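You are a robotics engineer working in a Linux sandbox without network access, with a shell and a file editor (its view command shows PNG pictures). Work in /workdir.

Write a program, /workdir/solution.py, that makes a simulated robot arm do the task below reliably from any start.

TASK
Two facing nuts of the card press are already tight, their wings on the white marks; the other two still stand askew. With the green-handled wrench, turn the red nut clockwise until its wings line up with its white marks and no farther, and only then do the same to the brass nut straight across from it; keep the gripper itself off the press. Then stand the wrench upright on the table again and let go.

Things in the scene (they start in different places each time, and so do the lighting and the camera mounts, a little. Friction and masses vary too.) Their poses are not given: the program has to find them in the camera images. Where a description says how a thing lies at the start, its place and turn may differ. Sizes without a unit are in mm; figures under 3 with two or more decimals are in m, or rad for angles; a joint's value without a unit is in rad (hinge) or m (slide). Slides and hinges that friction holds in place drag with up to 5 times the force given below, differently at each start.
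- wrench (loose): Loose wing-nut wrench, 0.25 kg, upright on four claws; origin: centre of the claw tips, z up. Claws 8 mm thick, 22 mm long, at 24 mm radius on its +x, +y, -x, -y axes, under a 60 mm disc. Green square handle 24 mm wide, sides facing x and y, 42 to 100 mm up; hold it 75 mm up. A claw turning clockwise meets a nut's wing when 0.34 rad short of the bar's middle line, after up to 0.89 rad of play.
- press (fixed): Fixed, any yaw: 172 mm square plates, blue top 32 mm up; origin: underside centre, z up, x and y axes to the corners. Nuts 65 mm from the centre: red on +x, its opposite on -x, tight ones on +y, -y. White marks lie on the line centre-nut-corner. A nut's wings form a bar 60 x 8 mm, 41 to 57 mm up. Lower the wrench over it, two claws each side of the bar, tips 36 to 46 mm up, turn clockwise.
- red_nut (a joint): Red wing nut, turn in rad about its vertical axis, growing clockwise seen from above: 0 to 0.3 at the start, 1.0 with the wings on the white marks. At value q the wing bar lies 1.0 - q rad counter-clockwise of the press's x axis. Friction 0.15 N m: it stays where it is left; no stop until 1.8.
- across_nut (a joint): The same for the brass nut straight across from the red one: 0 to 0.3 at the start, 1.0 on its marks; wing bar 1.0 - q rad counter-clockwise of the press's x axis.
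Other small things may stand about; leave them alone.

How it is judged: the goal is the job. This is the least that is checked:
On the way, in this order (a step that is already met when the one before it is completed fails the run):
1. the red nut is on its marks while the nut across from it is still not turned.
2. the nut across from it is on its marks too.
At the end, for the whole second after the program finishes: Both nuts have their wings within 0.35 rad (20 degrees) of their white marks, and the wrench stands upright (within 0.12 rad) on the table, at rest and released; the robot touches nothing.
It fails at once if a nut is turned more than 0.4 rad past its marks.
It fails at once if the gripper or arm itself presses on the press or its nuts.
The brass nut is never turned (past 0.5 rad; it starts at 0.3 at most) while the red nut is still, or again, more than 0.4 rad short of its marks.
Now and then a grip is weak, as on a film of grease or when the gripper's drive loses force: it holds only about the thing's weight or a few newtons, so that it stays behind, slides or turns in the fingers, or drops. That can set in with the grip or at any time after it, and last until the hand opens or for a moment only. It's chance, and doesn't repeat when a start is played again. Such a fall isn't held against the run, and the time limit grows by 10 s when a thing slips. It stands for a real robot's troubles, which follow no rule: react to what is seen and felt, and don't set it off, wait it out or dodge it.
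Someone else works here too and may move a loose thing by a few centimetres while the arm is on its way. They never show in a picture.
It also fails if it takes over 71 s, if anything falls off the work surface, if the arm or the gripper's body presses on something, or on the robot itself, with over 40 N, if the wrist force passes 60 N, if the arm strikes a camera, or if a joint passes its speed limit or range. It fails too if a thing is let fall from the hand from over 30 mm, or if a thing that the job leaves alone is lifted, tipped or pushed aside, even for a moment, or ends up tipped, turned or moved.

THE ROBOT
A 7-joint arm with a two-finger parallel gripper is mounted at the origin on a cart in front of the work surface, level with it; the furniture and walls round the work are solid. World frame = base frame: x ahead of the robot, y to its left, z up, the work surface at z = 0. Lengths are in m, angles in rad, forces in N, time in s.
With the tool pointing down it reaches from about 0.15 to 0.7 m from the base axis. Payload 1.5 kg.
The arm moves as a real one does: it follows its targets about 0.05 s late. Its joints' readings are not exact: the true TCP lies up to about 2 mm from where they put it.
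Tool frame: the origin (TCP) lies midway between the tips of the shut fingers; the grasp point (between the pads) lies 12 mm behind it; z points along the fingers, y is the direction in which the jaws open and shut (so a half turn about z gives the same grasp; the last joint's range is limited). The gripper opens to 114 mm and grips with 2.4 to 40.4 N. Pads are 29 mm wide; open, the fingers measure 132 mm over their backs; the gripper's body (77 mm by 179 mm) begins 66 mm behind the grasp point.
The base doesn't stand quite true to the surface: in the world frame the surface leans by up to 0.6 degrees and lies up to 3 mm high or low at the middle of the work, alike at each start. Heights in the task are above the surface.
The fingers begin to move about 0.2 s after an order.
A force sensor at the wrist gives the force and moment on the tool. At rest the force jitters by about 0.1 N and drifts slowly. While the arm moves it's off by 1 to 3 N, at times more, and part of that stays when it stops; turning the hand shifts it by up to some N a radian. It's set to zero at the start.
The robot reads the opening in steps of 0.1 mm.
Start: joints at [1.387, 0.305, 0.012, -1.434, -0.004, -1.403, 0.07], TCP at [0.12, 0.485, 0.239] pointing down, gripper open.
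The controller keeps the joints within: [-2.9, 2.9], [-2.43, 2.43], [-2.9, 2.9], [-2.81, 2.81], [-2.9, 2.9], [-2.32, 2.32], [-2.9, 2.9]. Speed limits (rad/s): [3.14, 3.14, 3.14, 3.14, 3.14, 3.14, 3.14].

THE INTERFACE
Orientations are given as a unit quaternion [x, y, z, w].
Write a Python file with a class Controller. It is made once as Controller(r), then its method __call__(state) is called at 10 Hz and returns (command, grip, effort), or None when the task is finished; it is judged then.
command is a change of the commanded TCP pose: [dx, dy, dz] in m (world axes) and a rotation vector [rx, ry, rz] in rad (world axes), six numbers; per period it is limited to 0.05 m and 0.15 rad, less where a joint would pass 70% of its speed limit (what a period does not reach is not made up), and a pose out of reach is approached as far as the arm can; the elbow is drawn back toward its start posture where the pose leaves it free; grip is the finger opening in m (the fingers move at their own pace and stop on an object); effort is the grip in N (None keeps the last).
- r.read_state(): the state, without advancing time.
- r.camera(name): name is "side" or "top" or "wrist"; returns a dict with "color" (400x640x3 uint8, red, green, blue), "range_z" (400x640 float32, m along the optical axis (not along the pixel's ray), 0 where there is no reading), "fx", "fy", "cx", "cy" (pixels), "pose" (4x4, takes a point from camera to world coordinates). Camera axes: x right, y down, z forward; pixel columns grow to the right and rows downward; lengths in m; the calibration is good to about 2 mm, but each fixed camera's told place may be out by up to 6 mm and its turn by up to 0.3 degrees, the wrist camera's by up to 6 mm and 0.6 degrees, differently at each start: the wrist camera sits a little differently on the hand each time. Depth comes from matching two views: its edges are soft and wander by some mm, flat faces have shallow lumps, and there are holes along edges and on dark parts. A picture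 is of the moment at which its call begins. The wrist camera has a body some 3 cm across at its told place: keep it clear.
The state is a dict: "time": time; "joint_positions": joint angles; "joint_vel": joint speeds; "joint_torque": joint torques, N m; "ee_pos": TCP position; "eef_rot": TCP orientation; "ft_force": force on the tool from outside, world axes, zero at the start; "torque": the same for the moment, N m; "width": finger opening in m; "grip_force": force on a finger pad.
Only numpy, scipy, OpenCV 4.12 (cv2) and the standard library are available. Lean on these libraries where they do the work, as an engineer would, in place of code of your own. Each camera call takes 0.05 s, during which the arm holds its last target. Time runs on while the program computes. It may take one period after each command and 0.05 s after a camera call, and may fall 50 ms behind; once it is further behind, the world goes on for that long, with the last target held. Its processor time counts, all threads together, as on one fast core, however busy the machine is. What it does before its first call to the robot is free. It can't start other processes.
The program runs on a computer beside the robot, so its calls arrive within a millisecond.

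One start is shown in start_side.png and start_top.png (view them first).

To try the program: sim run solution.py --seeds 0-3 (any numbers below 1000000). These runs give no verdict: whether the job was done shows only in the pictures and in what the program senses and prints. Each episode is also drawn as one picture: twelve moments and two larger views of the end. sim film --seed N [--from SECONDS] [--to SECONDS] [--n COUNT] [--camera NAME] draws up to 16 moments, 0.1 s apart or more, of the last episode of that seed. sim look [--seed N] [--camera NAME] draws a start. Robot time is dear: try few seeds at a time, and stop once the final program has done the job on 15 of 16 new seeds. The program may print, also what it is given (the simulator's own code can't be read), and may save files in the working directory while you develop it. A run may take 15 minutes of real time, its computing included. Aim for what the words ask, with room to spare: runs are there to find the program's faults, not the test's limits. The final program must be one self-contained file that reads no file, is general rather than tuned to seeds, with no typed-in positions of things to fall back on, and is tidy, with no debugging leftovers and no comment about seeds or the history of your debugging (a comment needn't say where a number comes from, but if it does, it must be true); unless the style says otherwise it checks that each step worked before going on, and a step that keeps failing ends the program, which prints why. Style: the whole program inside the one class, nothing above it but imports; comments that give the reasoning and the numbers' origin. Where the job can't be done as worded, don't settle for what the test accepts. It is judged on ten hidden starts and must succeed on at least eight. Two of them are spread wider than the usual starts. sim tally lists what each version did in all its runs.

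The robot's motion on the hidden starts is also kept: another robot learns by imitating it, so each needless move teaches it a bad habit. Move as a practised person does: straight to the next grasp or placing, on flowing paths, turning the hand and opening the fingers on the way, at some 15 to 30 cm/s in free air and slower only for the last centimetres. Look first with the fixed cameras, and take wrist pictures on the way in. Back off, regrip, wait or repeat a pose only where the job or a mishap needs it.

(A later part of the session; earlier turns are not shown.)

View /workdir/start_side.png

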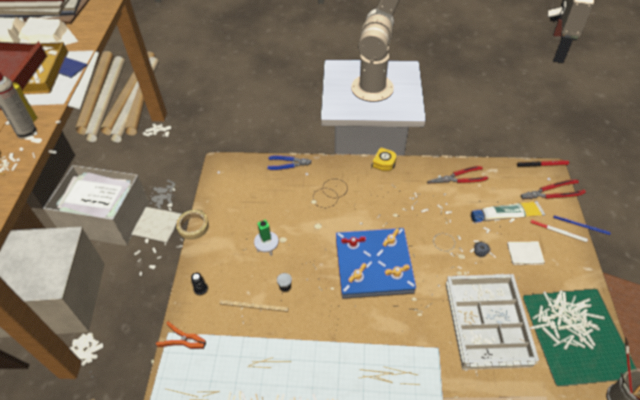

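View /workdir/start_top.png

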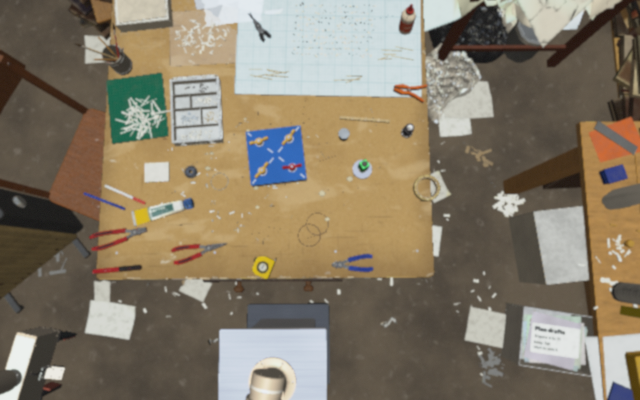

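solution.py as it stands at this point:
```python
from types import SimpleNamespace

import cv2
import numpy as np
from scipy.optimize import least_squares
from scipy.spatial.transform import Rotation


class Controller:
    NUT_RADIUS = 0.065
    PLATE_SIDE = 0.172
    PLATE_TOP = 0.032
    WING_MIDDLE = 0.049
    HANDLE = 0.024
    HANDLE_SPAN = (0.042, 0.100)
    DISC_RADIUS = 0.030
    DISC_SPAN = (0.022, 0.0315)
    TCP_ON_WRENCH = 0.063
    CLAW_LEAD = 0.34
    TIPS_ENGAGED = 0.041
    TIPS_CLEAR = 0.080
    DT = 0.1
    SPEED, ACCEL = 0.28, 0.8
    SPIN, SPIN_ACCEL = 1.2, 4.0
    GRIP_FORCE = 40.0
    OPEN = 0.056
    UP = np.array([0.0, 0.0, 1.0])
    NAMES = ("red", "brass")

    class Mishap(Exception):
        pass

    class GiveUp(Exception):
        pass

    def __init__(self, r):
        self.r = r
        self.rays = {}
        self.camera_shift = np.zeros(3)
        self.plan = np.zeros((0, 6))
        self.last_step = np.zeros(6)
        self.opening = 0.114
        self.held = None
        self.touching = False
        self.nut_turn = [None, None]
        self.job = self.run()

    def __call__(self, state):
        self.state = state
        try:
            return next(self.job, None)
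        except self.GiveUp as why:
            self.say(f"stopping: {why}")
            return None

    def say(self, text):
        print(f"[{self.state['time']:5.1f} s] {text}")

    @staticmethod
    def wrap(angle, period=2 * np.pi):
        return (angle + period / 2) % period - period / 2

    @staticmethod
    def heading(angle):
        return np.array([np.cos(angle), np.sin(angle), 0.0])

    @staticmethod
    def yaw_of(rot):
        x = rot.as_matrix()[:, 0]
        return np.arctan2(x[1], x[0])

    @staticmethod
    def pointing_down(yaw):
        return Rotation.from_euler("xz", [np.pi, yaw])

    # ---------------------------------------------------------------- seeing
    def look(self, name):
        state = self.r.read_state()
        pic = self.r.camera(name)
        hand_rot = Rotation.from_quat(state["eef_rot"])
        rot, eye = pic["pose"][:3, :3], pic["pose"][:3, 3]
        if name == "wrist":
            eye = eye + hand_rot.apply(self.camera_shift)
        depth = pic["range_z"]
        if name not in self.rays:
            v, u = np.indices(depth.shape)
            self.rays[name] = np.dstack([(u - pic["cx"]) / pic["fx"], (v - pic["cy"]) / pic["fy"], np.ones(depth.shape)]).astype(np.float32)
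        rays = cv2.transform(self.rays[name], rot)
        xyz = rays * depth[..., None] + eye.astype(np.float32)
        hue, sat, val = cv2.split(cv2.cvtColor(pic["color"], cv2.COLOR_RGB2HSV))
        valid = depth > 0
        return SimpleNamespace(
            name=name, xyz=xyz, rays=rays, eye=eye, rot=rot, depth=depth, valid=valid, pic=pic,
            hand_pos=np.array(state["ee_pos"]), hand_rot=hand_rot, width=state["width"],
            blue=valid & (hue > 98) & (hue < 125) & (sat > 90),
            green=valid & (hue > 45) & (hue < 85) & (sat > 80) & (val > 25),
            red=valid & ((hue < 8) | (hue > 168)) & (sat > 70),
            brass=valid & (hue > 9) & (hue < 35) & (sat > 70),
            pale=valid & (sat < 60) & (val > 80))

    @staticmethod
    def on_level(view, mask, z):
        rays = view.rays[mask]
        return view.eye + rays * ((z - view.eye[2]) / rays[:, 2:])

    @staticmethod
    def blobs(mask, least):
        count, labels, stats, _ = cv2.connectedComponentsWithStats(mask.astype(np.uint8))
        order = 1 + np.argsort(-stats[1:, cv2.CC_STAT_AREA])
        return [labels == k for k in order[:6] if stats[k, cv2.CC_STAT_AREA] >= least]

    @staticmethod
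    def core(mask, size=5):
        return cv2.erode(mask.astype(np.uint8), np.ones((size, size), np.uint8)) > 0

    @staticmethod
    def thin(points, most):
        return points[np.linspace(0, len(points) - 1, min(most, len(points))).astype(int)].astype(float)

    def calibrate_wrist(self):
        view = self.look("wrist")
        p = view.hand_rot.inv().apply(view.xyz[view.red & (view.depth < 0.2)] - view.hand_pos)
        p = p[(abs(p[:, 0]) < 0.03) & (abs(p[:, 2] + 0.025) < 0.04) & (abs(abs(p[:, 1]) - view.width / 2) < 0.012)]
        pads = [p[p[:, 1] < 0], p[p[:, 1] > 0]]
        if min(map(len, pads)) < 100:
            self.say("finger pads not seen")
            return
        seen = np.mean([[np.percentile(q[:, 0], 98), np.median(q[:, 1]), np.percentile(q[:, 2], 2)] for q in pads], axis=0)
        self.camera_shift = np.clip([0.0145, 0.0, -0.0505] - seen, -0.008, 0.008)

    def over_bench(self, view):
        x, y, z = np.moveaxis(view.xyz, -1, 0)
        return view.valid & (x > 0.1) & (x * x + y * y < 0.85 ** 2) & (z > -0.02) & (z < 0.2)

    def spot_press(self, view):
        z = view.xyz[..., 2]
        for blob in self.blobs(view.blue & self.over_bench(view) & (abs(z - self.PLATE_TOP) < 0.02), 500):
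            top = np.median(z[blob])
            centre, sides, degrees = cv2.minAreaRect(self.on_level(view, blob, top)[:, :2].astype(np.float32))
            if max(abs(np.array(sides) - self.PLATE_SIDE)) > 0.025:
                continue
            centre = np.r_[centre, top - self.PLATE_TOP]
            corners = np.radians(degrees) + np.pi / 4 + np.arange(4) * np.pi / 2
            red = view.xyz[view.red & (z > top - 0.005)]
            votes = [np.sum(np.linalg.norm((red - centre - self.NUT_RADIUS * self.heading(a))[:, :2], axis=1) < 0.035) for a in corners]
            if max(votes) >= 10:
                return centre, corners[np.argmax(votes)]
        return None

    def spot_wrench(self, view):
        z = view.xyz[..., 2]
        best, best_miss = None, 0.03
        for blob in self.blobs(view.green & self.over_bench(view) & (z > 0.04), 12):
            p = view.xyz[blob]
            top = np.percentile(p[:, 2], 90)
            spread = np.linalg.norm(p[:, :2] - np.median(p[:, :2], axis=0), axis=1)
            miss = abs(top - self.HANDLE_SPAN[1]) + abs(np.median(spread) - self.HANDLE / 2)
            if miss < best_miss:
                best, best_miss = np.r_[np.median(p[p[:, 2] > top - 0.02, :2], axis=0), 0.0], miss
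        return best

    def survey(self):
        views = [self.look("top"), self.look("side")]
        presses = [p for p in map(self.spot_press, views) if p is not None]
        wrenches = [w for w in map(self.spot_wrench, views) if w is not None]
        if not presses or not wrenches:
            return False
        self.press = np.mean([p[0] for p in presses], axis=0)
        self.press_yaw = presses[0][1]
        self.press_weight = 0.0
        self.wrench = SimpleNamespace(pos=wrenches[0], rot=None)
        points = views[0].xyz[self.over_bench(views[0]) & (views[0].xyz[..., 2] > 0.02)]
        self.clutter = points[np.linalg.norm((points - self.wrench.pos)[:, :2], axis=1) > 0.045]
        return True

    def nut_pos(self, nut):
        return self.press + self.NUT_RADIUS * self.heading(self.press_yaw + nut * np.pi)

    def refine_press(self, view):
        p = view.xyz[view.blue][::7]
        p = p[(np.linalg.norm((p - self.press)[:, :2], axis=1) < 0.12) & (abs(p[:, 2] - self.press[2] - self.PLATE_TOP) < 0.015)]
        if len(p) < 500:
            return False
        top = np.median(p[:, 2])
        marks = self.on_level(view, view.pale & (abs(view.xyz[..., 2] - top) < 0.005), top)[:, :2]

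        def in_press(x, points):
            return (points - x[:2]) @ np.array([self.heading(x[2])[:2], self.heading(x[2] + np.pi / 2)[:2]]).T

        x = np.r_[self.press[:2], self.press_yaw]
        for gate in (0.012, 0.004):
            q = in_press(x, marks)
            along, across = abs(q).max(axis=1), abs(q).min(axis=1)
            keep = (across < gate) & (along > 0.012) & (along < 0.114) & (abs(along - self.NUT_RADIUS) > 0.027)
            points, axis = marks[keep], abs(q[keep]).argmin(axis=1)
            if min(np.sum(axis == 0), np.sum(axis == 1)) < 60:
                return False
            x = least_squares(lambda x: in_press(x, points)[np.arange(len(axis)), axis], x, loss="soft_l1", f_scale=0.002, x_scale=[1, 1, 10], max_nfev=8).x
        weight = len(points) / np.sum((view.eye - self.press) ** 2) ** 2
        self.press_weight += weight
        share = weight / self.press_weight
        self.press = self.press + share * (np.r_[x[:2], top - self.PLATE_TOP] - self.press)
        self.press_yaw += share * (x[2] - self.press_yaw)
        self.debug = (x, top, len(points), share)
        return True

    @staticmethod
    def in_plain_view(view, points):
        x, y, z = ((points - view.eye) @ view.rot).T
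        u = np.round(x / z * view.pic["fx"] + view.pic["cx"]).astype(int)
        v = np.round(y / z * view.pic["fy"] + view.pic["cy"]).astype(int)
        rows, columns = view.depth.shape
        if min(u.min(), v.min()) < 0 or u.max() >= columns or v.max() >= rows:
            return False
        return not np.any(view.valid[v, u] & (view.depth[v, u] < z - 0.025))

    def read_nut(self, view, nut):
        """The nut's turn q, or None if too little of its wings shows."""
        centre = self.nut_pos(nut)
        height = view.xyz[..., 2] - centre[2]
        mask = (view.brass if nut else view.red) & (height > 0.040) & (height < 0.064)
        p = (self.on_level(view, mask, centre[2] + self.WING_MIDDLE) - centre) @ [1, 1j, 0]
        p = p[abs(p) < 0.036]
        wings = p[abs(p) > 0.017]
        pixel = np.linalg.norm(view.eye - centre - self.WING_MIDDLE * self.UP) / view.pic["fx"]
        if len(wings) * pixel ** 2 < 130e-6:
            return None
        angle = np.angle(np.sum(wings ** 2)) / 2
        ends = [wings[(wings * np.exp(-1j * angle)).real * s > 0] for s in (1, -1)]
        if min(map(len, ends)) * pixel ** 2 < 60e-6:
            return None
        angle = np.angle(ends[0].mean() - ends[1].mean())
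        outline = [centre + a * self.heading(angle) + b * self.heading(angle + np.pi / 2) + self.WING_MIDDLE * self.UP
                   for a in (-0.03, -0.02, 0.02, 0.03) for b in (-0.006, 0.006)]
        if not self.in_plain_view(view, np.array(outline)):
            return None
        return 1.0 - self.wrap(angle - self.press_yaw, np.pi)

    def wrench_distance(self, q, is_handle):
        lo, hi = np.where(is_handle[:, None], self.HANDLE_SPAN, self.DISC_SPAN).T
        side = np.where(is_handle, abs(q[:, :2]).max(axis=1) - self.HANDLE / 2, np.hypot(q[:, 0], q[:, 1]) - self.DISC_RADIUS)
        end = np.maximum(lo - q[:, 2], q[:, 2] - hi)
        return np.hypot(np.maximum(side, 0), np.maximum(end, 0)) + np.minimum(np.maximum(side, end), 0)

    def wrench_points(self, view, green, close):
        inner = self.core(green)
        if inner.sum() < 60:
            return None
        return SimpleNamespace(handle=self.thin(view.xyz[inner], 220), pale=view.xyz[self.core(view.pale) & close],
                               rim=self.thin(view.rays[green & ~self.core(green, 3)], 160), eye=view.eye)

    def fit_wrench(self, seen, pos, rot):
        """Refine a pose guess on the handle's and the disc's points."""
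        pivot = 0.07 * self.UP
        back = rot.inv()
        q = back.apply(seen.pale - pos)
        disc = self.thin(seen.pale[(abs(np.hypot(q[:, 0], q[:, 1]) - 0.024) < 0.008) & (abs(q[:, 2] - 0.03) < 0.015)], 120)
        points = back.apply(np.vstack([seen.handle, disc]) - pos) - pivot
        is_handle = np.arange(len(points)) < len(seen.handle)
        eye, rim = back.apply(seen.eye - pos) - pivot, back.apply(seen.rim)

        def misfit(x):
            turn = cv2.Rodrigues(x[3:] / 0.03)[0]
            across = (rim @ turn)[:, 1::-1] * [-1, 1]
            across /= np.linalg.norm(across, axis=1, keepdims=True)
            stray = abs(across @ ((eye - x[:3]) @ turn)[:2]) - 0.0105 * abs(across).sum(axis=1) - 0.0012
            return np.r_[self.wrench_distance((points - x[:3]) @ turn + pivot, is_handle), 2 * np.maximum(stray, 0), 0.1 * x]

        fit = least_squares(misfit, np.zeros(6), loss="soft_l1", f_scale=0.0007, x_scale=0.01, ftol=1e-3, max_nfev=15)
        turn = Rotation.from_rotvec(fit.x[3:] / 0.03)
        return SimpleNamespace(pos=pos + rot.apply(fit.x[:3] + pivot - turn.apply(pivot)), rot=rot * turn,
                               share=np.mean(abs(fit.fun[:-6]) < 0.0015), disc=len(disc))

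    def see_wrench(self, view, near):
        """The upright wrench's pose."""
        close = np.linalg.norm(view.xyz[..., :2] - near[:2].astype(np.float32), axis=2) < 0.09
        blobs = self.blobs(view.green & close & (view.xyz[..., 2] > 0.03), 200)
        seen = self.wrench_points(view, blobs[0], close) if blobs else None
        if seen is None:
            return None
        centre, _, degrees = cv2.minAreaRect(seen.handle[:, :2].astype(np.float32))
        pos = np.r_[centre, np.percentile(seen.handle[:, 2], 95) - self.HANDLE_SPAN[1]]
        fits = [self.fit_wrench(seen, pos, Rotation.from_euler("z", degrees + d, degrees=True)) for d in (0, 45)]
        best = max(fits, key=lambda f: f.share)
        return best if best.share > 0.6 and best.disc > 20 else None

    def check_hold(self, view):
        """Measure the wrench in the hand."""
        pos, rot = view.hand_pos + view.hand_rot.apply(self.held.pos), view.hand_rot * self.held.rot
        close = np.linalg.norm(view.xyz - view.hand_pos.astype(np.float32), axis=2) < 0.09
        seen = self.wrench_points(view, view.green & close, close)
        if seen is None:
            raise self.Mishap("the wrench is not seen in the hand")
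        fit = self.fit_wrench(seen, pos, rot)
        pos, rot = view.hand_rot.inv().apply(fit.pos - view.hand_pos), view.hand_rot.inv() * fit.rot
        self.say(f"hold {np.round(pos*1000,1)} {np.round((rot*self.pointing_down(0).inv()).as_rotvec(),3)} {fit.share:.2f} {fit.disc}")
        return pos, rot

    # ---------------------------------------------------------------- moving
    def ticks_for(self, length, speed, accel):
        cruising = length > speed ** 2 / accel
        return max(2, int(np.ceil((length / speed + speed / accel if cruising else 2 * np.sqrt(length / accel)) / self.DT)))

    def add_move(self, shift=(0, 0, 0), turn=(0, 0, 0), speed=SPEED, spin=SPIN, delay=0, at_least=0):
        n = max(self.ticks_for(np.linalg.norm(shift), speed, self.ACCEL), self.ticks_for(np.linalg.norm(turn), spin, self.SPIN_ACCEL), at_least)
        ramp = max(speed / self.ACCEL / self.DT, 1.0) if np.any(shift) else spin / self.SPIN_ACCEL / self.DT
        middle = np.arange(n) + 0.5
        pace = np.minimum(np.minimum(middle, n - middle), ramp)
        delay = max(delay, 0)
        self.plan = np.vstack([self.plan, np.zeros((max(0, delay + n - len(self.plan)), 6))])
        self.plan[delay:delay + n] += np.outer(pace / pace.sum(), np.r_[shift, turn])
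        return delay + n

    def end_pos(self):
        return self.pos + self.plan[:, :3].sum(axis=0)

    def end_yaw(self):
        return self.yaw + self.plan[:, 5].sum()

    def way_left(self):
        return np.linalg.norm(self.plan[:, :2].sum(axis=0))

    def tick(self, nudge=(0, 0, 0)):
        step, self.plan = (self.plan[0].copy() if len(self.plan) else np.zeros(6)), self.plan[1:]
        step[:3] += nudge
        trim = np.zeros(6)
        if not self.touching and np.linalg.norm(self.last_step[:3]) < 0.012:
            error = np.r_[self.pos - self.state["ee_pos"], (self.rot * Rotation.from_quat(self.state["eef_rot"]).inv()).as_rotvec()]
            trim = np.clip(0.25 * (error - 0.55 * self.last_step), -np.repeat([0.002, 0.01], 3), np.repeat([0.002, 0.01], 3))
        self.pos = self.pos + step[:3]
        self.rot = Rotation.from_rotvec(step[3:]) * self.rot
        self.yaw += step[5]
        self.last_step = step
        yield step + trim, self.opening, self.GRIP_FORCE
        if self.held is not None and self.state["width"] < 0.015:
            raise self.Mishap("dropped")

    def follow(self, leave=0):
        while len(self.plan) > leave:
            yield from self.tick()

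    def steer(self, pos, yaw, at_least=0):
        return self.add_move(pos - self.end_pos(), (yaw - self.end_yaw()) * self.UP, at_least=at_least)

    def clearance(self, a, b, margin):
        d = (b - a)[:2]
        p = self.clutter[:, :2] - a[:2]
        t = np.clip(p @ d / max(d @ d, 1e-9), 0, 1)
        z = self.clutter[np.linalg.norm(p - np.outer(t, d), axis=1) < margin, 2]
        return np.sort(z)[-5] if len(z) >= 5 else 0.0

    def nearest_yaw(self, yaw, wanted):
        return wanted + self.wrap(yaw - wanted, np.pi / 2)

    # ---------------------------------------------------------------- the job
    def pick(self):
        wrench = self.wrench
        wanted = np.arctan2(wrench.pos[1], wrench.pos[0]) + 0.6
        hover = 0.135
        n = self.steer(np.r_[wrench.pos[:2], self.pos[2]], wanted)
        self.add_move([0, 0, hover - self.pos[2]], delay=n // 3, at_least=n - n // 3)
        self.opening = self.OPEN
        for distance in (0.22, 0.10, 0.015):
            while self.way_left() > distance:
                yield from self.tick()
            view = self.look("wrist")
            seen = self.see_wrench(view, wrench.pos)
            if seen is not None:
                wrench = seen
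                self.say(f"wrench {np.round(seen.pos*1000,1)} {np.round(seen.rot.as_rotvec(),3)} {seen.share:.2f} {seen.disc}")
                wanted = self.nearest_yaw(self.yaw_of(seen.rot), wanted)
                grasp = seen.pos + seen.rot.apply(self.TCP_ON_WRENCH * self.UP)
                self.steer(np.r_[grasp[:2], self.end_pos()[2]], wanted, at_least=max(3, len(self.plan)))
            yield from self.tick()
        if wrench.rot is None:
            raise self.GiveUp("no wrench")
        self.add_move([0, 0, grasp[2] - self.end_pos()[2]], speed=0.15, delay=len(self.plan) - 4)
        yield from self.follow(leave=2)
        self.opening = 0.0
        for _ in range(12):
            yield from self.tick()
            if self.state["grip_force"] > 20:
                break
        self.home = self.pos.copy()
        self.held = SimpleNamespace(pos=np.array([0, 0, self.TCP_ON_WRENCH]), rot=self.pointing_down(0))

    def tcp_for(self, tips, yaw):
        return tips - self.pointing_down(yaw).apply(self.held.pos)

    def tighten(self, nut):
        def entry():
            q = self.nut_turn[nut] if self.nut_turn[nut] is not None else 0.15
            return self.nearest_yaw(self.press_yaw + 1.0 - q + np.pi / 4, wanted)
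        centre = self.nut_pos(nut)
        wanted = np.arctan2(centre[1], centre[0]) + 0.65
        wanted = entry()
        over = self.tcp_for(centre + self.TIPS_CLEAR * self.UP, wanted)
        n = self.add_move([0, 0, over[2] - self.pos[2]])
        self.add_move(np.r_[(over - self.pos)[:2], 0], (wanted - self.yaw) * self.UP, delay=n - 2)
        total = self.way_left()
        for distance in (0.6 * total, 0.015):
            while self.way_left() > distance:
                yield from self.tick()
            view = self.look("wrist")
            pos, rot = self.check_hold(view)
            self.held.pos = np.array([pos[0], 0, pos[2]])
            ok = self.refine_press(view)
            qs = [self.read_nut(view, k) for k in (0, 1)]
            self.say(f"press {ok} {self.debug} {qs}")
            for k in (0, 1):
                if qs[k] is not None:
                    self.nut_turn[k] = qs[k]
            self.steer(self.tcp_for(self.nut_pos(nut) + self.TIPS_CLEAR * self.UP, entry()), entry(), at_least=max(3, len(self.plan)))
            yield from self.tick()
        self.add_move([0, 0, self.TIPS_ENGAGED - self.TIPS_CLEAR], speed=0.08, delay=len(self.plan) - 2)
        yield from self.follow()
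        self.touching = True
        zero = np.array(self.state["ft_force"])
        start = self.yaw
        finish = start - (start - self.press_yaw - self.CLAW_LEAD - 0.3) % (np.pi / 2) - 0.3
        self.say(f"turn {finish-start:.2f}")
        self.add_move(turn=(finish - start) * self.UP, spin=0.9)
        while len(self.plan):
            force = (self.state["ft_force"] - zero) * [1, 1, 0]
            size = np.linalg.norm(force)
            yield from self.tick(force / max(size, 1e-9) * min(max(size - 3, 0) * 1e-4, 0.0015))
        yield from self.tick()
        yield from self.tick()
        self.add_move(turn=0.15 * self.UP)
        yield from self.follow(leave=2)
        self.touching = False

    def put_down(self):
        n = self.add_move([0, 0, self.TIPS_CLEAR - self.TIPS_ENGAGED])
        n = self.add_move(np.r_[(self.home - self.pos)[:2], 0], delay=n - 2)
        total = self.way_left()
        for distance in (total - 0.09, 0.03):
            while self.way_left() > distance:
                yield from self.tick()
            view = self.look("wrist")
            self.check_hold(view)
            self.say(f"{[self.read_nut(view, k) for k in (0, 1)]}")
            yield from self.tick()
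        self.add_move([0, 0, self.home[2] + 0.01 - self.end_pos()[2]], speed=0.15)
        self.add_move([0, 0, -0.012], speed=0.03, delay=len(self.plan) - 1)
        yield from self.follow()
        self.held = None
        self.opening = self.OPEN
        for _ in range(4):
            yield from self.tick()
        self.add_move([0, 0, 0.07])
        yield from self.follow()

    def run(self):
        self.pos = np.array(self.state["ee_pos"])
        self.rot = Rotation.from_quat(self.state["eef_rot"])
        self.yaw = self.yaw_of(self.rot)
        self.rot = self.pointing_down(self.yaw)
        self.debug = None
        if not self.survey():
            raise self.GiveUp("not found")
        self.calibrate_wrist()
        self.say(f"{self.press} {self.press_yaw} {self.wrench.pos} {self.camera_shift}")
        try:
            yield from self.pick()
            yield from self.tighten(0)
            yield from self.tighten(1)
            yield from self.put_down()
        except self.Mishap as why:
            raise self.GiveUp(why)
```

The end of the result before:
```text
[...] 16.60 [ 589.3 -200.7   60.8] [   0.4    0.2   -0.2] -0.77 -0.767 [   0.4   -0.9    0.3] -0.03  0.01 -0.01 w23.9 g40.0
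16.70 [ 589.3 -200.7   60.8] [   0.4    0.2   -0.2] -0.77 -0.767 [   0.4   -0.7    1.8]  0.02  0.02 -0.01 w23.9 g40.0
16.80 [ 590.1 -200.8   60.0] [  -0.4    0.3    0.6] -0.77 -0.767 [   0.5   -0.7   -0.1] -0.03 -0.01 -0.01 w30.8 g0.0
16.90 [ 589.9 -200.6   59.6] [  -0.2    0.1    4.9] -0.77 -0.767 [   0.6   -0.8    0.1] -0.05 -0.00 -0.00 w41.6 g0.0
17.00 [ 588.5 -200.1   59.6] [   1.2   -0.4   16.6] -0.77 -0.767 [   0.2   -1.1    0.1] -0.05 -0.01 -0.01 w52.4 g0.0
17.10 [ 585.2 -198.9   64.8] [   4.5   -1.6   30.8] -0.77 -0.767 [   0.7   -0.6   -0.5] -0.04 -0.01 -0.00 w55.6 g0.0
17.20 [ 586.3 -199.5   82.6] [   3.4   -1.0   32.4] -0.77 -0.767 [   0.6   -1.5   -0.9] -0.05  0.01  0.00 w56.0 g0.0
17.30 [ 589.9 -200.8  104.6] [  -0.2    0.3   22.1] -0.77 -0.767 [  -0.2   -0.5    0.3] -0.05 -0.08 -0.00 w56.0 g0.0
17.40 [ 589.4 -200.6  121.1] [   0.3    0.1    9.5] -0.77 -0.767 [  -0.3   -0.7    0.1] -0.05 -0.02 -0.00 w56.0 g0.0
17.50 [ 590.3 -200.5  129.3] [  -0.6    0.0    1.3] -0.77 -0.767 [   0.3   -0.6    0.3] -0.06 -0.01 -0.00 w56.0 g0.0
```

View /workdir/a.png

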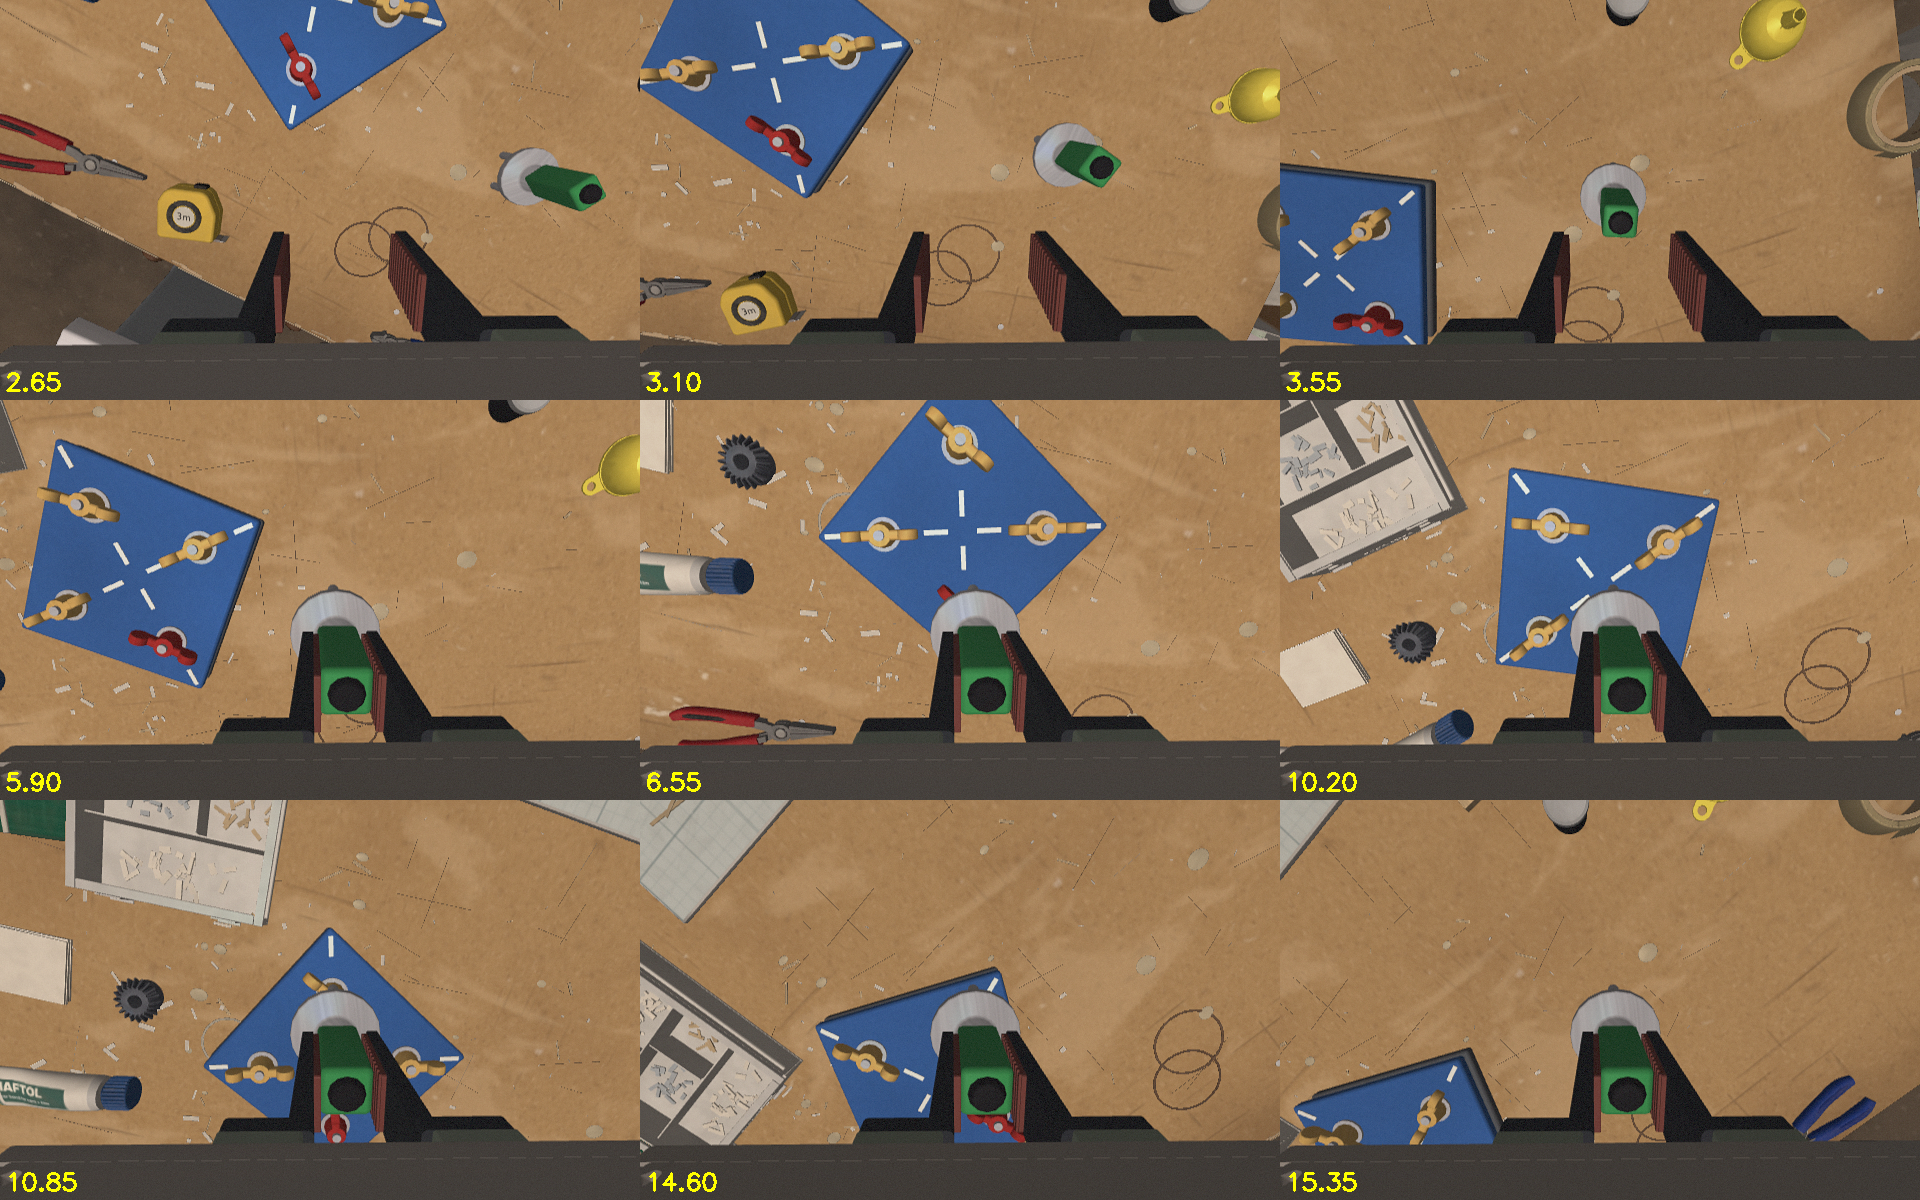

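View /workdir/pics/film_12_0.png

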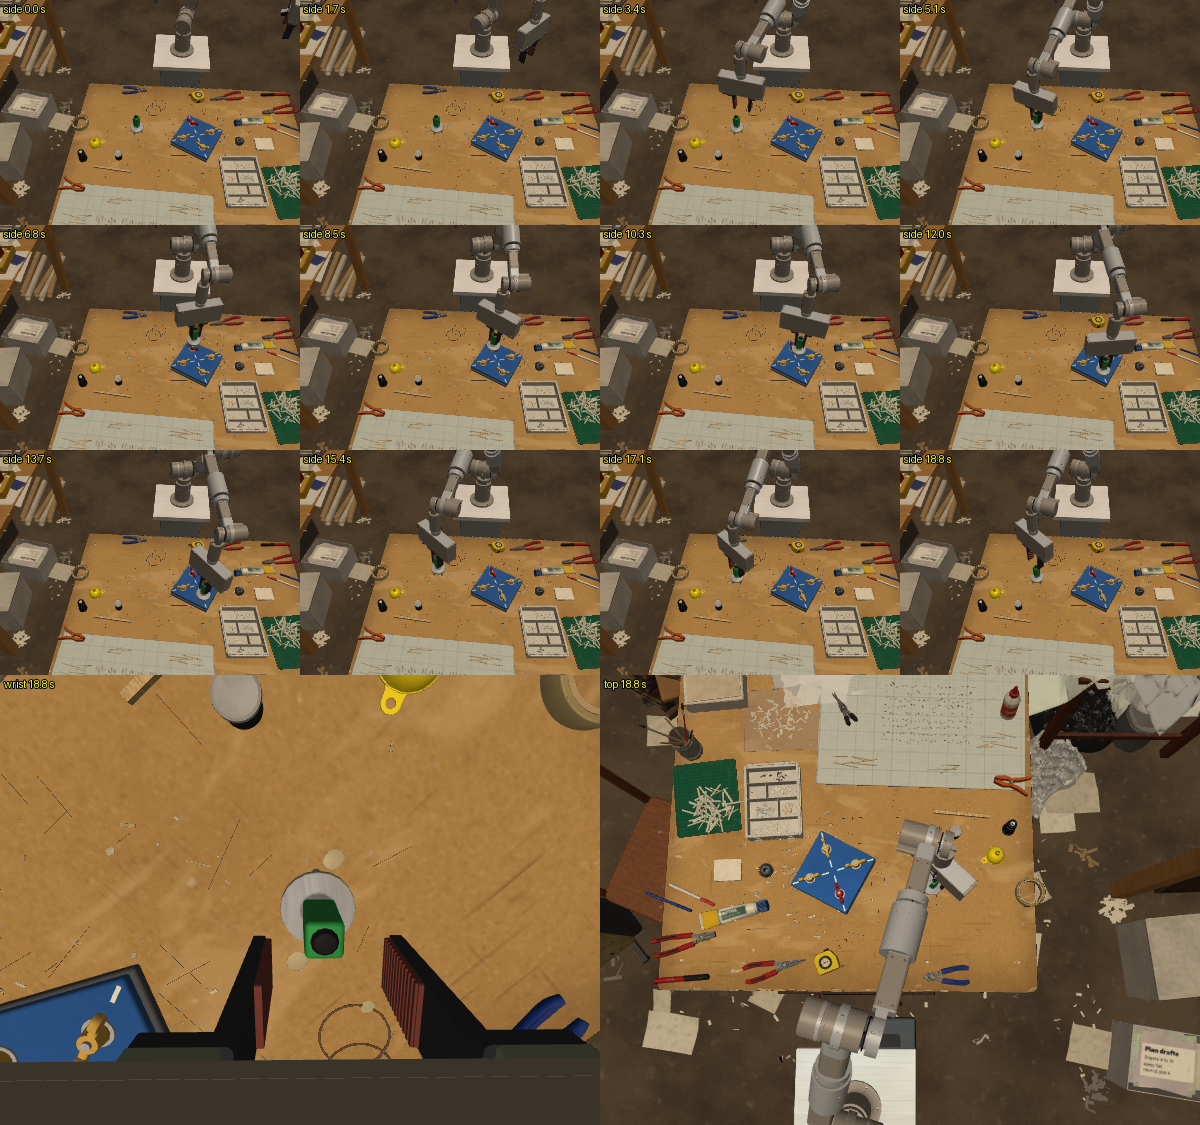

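```bash
cd /workdir; python - <<'E'
s=open('solution.py').read()
s=s.replace("DISC_SPAN = (0.022, 0.0315)","DISC_SPAN = (0.0, 0.0315)")
s=s.replace('''        yield from self.tick()
        yield from self.tick()
        self.add_move(turn=0.15 * self.UP)
        yield from self.follow(leave=2)
''','''        yield from self.tick()
        self.add_move(turn=0.4 * self.UP)
        yield from self.follow(leave=4)
''')
s=s.replace("n = self.add_move([0, 0, over[2] - self.pos[2]])","n = self.add_move([0, 0, over[2] - self.pos[2]], speed=0.1 if nut else 0.2)").replace("(wanted - self.yaw) * self.UP, delay","(wanted - self.end_yaw()) * self.UP, delay")
s=s.replace("n = self.add_move([0, 0, self.TIPS_CLEAR - self.TIPS_ENGAGED])","n = self.add_move([0, 0, self.TIPS_CLEAR - self.TIPS_ENGAGED], speed=0.1)")
s=s.replace('''        if self.held is not None and self.state["width"] < 0.015:
''','''        if self.held is not None and (self.state["grip_force"] < 35 or abs(self.state["width"]-.024) > .001):
            self.say(f"ODD {self.state['grip_force']:.1f} {self.state['width']:.4f}")
        if self.held is not None and self.state["width"] < 0.015:
            yield from [(np.zeros(6), 0.0, 40)]*8
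            self.look("wrist");self.look("side");self.look("top")
''')
s=s.replace('''self.say(f"press {ok} {self.debug} {qs}")''','''self.say(f"press {ok} {[q and round(float(q),3) for q in qs]}")''')
s=s.replace("        self.debug = None\n","        self.debug = None\n        np.set_printoptions(suppress=True,precision=4)\n")
open('solution.py','w').write(s)
E
cat solution.py tail.py > dev.py; sim run dev.py --seeds 2-9 | grep -v drawn
```

```text
seed 2: ran (18.4 s)
  peaks (forces smoothed over 0.04 s; joint_speed as a share of its limit): {'wrist_N': 6.94, 'joint_speed': 0.35}; upsets: ['wrench was moved 19 mm at 3.0 s']
  printed:
    [  0.0 s] [ 0.6643  0.031  -0.0014] 3.852670246762509 [ 0.6185 -0.1913  0.    ] [ 0.0056 -0.0001 -0.0012]
    [  2.6 s] wrench [ 619.5 -188.8    1.2] [-0.019 -0.002  1.48 ] 0.96 120
    [  3.1 s] wrench [ 636.8 -197.3    1.1] [-0.017 -0.004  1.465] 0.94 120
    [  3.5 s] wrench [ 636.4 -197.     0.8] [-0.009 -0.009  1.442] 0.93 120
    [  5.8 s] hold [ 0.6  0.7 60.4] [-0.015  0.007 -0.   ] 0.95 120
    [  5.8 s] press True [0.287, 0.218]
    [  6.2 s] hold [ 0.9 -0.7 60.5] [-0.002  0.01   0.001] 0.95 120
    [  6.2 s] press True [None, 0.204]
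    [  7.0 s] turn -1.16
    [  9.9 s] hold [ 0.8  0.1 60.7] [-0.008  0.009 -0.   ] 0.94 120
    [  9.9 s] press True [None, 0.203]
    [ 10.3 s] hold [ 0.9  1.2 60.5] [-0.003  0.012  0.028] 0.96 120
    [ 10.3 s] press True [None, None]
    [ 11.1 s] turn -1.24
    [ 14.2 s] hold [ 0.8  0.1 60.6] [-0.01   0.008 -0.007] 0.94 120
    [ 14.2 s] [None, np.float64(0.988995566857799)]
    [ 14.8 s] hold [ 0.7  1.  60.6] [-0.006  0.007  0.003] 0.95 120
    [ 14.8 s] [np.float64(0.9816421383797951), None]
    LOG 34412_1309
seed 3: ran (19.5 s)
  peaks (forces smoothed over 0.04 s; joint_speed as a share of its limit): {'wrist_N': 10.43, 'joint_speed': 0.51}; upsets: ['wrench was moved 25 mm at 2.6 s']
  printed:
    [  0.0 s] [0.5688 0.0186 0.0024] 7.006676426825379 [ 0.422 -0.327  0.   ] [0.0011 0.0005 0.0018]
    [  2.8 s] wrench [ 407.2 -301.8   -2.3] [ 0.009 -0.002  0.224] 0.95 120
    [  3.1 s] wrench [ 408.1 -301.9   -1.6] [ 0.002 -0.     0.203] 0.96 120
    [  3.5 s] wrench [ 409.4 -301.4   -0.8] [ 0.012 -0.006  0.218] 0.96 120
    [  6.1 s] hold [ 1.6 -0.4 61.4] [ 0.009  0.008 -0.014] 0.94 120
    [  6.1 s] press True [None, 0.19]
    [  7.2 s] hold [ 1.7  0.2 62.6] [0.007 0.009 0.009] 0.96 120
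    [  7.2 s] press True [None, None]
    [  7.9 s] turn -1.30
    [ 10.9 s] hold [ 3.6 -0.2 62.9] [ 0.007  0.031 -0.01 ] 0.95 120
    [ 10.9 s] press True [None, None]
    [ 11.3 s] hold [ 3.5 -0.2 62.9] [0.008 0.03  0.004] 0.96 120
    [ 11.3 s] press True [0.974, None]
    [ 12.1 s] turn -1.26
    [ 15.2 s] hold [ 3.6 -0.3 62.8] [0.01  0.032 0.003] 0.95 120
    [ 15.2 s] [np.float64(0.9615290851930727), np.float64(0.9735404102604743)]
    [ 15.9 s] hold [ 3.3  0.1 62.9] [0.014 0.028 0.03 ] 0.94 120
    [ 15.9 s] [None, None]
    LOG 35940_1315
seed 4: ran (19.3 s)
  peaks (forces smoothed over 0.04 s; joint_speed as a share of its limit): {'wrist_N': 7.41, 'joint_speed': 0.43}
  printed:
    [  0.0 s] [ 0.5302  0.0655 -0.0042] 3.7829821120959153 [ 0.4328 -0.2843  0.    ] [ 0.      0.0006 -0.0051]
    [  2.6 s] wrench [ 439.  -284.9   -2.2] [-0.001 -0.006  0.923] 0.94 120
    [  3.1 s] wrench [ 438.4 -286.2   -1.5] [0.008 0.    0.921] 0.93 120
    [  3.5 s] wrench [ 438.4 -284.6   -1.1] [-0.    -0.014  0.979] 0.95 120
    [  6.0 s] hold [ 1.7 -0.3 60.9] [0.005 0.003 0.001] 0.94 120
    [  6.0 s] press True [0.275, None]
    [  6.8 s] hold [ 1.5  0.5 60.7] [0.003 0.002 0.034] 0.95 120
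    [  6.8 s] press True [None, None]
    [  7.5 s] turn -1.17
    [ 10.4 s] hold [ 1.3 -0.2 60.8] [ 0.005  0.003 -0.042] 0.95 120
    [ 10.4 s] press True [None, 0.279]
    [ 10.8 s] hold [ 1.   0.3 60.8] [ 0.002 -0.001  0.008] 0.96 120
    [ 10.8 s] press True [None, None]
    [ 11.6 s] turn -1.17
    [ 14.6 s] hold [ 0.7 -0.2 60.9] [-0.007 -0.004 -0.009] 0.95 120
    [ 14.6 s] [None, np.float64(0.9693097382743869)]
    [ 15.8 s] hold [ 1.1  0.2 60.8] [0.006 0.002 0.025] 0.95 120
    [ 15.8 s] [None, None]
    LOG 35991_1312
seed 5: ran (19.7 s)
  peaks (forces smoothed over 0.04 s; joint_speed as a share of its limit): {'wrist_N': 7.93, 'joint_speed': 0.35}
  printed:
    [  0.0 s] [ 0.678  -0.019  -0.0021] 4.911015390808015 [ 0.5453 -0.3461  0.    ] [-0.003  -0.0007 -0.0028]
    [  3.0 s] wrench [ 553.7 -349.7   -0.4] [-0.006 -0.009  0.204] 0.92 120
    [  3.4 s] wrench [ 553.4 -350.9    0.1] [-0.018 -0.006  0.174] 0.96 120
    [  3.9 s] wrench [ 555.7 -349.9    0.2] [-0.002 -0.011  0.152] 0.95 120
    [  6.3 s] hold [ 1.7  0.6 60.6] [-0.008  0.009 -0.018] 0.94 120
    [  6.3 s] press True [0.121, None]
    [  7.0 s] hold [ 1.8  0.7 60.7] [0.006 0.011 0.018] 0.95 120
    [  7.0 s] press True [None, 0.15]
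    [  7.7 s] turn -1.32
    [ 10.7 s] hold [ 1.1  0.9 60.5] [ 0.001 -0.     0.007] 0.94 120
    [ 10.7 s] press True [None, 0.149]
    [ 11.2 s] hold [ 1.1 -1.  60.7] [ 0.002 -0.001 -0.004] 0.93 120
    [ 11.2 s] press True [0.952, None]
    [ 11.9 s] turn -1.30
    [ 15.0 s] hold [ 1.1 -0.9 60.8] [ 0.004 -0.003 -0.017] 0.95 120
    [ 15.0 s] [np.float64(0.9459032408152854), np.float64(0.9722451043389135)]
    [ 16.1 s] hold [ 1.4  0.6 60.7] [ 0.002  0.    -0.008] 0.95 120
    [ 16.1 s] [np.float64(0.9958024014045446), None]
    LOG 33313_1313
seed 6: ran (19.1 s)
  peaks (forces smoothed over 0.04 s; joint_speed as a share of its limit): {'wrist_N': 7.04, 'joint_speed': 0.41}
  printed:
    [  0.0 s] [ 0.5825 -0.0502 -0.0023] 5.627319254527687 [ 0.487  -0.2639  0.    ] [ 0.0013 -0.0011  0.0043]
    [  2.6 s] wrench [ 492.5 -261.1   -1. ] [-0.004 -0.005  1.259] 0.94 120
    [  3.1 s] wrench [ 490.8 -261.1   -0.4] [-0.001  0.007  1.284] 0.95 120
    [  3.5 s] wrench [ 494.3 -260.5    0. ] [ 0.003 -0.033  1.297] 0.95 120
    [  5.9 s] hold [ 0.2  1.1 61.6] [ 0.002 -0.003  0.018] 0.95 120
    [  5.9 s] press True [0.008, 0.068]
    [  6.5 s] hold [ 0.6 -0.7 61.7] [-0.003  0.002  0.001] 0.94 120
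    [  6.5 s] press True [None, 0.069]
    [  7.3 s] turn -1.44
    [ 10.6 s] hold [ 0.5  0.4 61.6] [-0.007 -0.    -0.01 ] 0.95 120
    [ 10.6 s] press True [None, 0.066]
    [ 11.1 s] hold [ 1.1  0.1 61.7] [ 0.001  0.007 -0.008] 0.96 120
    [ 11.1 s] press True [1.0, None]
    [ 11.8 s] turn -1.38
    [ 15.0 s] hold [ 0.5 -1.4 61.7] [0.002 0.001 0.004] 0.96 120
    [ 15.0 s] [np.float64(0.986441555606838), np.float64(0.9748238260473077)]
    [ 15.6 s] hold [ 0.3  0.6 61.7] [ 0.003 -0.002 -0.009] 0.95 120
    [ 15.6 s] [None, np.float64(0.9872025512636906)]
    LOG 34103_1349
seed 7: ran (21.3 s)
  peaks (forces smoothed over 0.04 s; joint_speed as a share of its limit): {'wrist_N': 7.49, 'joint_speed': 0.4}
  printed:
    [  0.0 s] [ 0.5782  0.1007 -0.0071] 4.880683783625749 [ 0.5191 -0.3512  0.    ] [0.0016 0.0023 0.0007]
    [  3.0 s] wrench [ 519.9 -350.    -1. ] [-0.009  0.003  0.597] 0.95 120
    [  3.4 s] wrench [ 519.8 -348.7   -0.8] [ 0.007 -0.003  0.583] 0.97 120
    [  3.9 s] wrench [ 519.3 -349.2   -0.4] [0.001 0.    0.595] 0.96 120
    [  6.4 s] hold [-0.   0.7 60. ] [-0.003  0.003 -0.022] 0.94 120
    [  6.4 s] press False [0.295, None]
    [  7.3 s] hold [-0.3  0.5 60.1] [-0.001 -0.    -0.012] 0.93 120
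    [  7.3 s] press True [None, 0.241]
    [  8.1 s] turn -1.15
    [ 11.5 s] hold [-0.2  1.2 60. ] [-0.007  0.002 -0.026] 0.96 120
    [ 11.5 s] press True [None, 0.234]
    [ 12.6 s] hold [-0.5  1.  60. ] [-0.008 -0.003 -0.021] 0.95 120
    [ 12.6 s] press True [None, None]
    [ 13.3 s] turn -1.21
    [ 16.2 s] hold [-0.4  0.3 59.9] [-0.014  0.    -0.018] 0.95 120
    [ 16.2 s] [None, np.float64(0.9766550500061477)]
    [ 17.8 s] hold [ 0.1  0.4 60. ] [-0.016  0.005 -0.003] 0.95 120
    [ 17.8 s] [None, None]
    LOG 35875_1352
seed 8: ran (20.1 s)
  peaks (forces smoothed over 0.04 s; joint_speed as a share of its limit): {'wrist_N': 6.99, 'joint_speed': 0.67}; upsets: ['wrench was moved 16 mm at 3.4 s']
  printed:
    [  0.0 s] [0.4846 0.0888 0.0035] 1.7069190122243347 [ 0.5192 -0.3391  0.    ] [0.0029 0.0028 0.0007]
    [  3.0 s] wrench [ 524.6 -337.3   -0.2] [-0.019 -0.005  1.394] 0.96 120
    [  3.4 s] wrench [ 533.  -321.9   -0.4] [-0.002 -0.015  1.36 ] 0.95 120
    [  3.8 s] wrench [ 533.9 -321.6   -0.3] [ 0.003 -0.021  1.366] 0.96 120
    [  6.4 s] hold [ 0.7  0.6 60.5] [-0.004  0.012 -0.011] 0.95 120
    [  6.4 s] press True [None, 0.191]
    [  7.5 s] hold [ 0.4 -0.7 60.5] [ 0.009  0.007 -0.002] 0.95 120
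    [  7.5 s] press True [None, 0.184]
    [  8.3 s] turn -1.30
    [ 11.3 s] hold [ 0.5 -0.1 60.6] [-0.004  0.009 -0.01 ] 0.97 120
    [ 11.3 s] press True [None, 0.17]
    [ 11.8 s] hold [ 0.4 -0.2 60.6] [-0.001  0.009 -0.005] 0.94 120
    [ 11.8 s] press True [0.955, None]
    [ 12.5 s] turn -1.28
    [ 15.6 s] hold [ 1.2  0.6 60.6] [-0.004  0.017 -0.008] 0.95 120
    [ 15.6 s] [None, np.float64(0.9636339663969724)]
    [ 16.6 s] hold [ 0.5  0.  60.7] [-0.005  0.008 -0.008] 0.96 120
    [ 16.6 s] [None, None]
    LOG 33342_1355
seed 9: ran (19.1 s)
  peaks (forces smoothed over 0.04 s; joint_speed as a share of its limit): {'wrist_N': 6.45, 'joint_speed': 0.55}; upsets: ['wrench was moved 22 mm at 3.0 s']
  printed:
    [  0.0 s] [ 0.7108 -0.0312 -0.001 ] 1.5618012338970448 [ 0.4971 -0.2334  0.    ] [ 0.001  -0.0017  0.0014]
    [  2.5 s] wrench [ 495.3 -233.9   -0.9] [ 0.005 -0.013 -0.106] 0.92 120
    [  3.0 s] wrench [ 475.1 -245.    -0.8] [-0.009 -0.02   1.477] 0.96 120
    [  3.5 s] wrench [ 475.6 -244.2   -0.6] [-0.008 -0.012  1.492] 0.97 120
    [  6.0 s] hold [ 0.1  0.4 61.6] [0.008 0.011 0.001] 0.96 120
    [  6.0 s] press True [0.045, 0.209]
    [  6.8 s] hold [ 0.5  1.4 61.7] [-0.006  0.014 -0.004] 0.95 120
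    [  6.8 s] press True [None, 0.224]
    [  7.6 s] turn -1.40
    [ 10.7 s] hold [ 0.   1.3 61.6] [-0.005  0.008 -0.008] 0.95 120
    [ 10.7 s] press True [None, 0.205]
    [ 11.1 s] hold [ 0.4  1.  61.7] [-0.004  0.013 -0.018] 0.94 120
    [ 11.1 s] press True [0.98, None]
    [ 11.8 s] turn -1.24
    [ 14.9 s] hold [ 0.8 -1.2 61.8] [ 0.006  0.019 -0.014] 0.97 120
    [ 14.9 s] [np.float64(0.9920413128338694), np.float64(0.9826425549419806)]
    [ 15.6 s] hold [ 0.1  1.5 61.6] [-0.     0.013  0.041] 0.96 120
    [ 15.6 s] [None, np.float64(1.0357722036672024)]
    LOG 32996_1363
8 run
```

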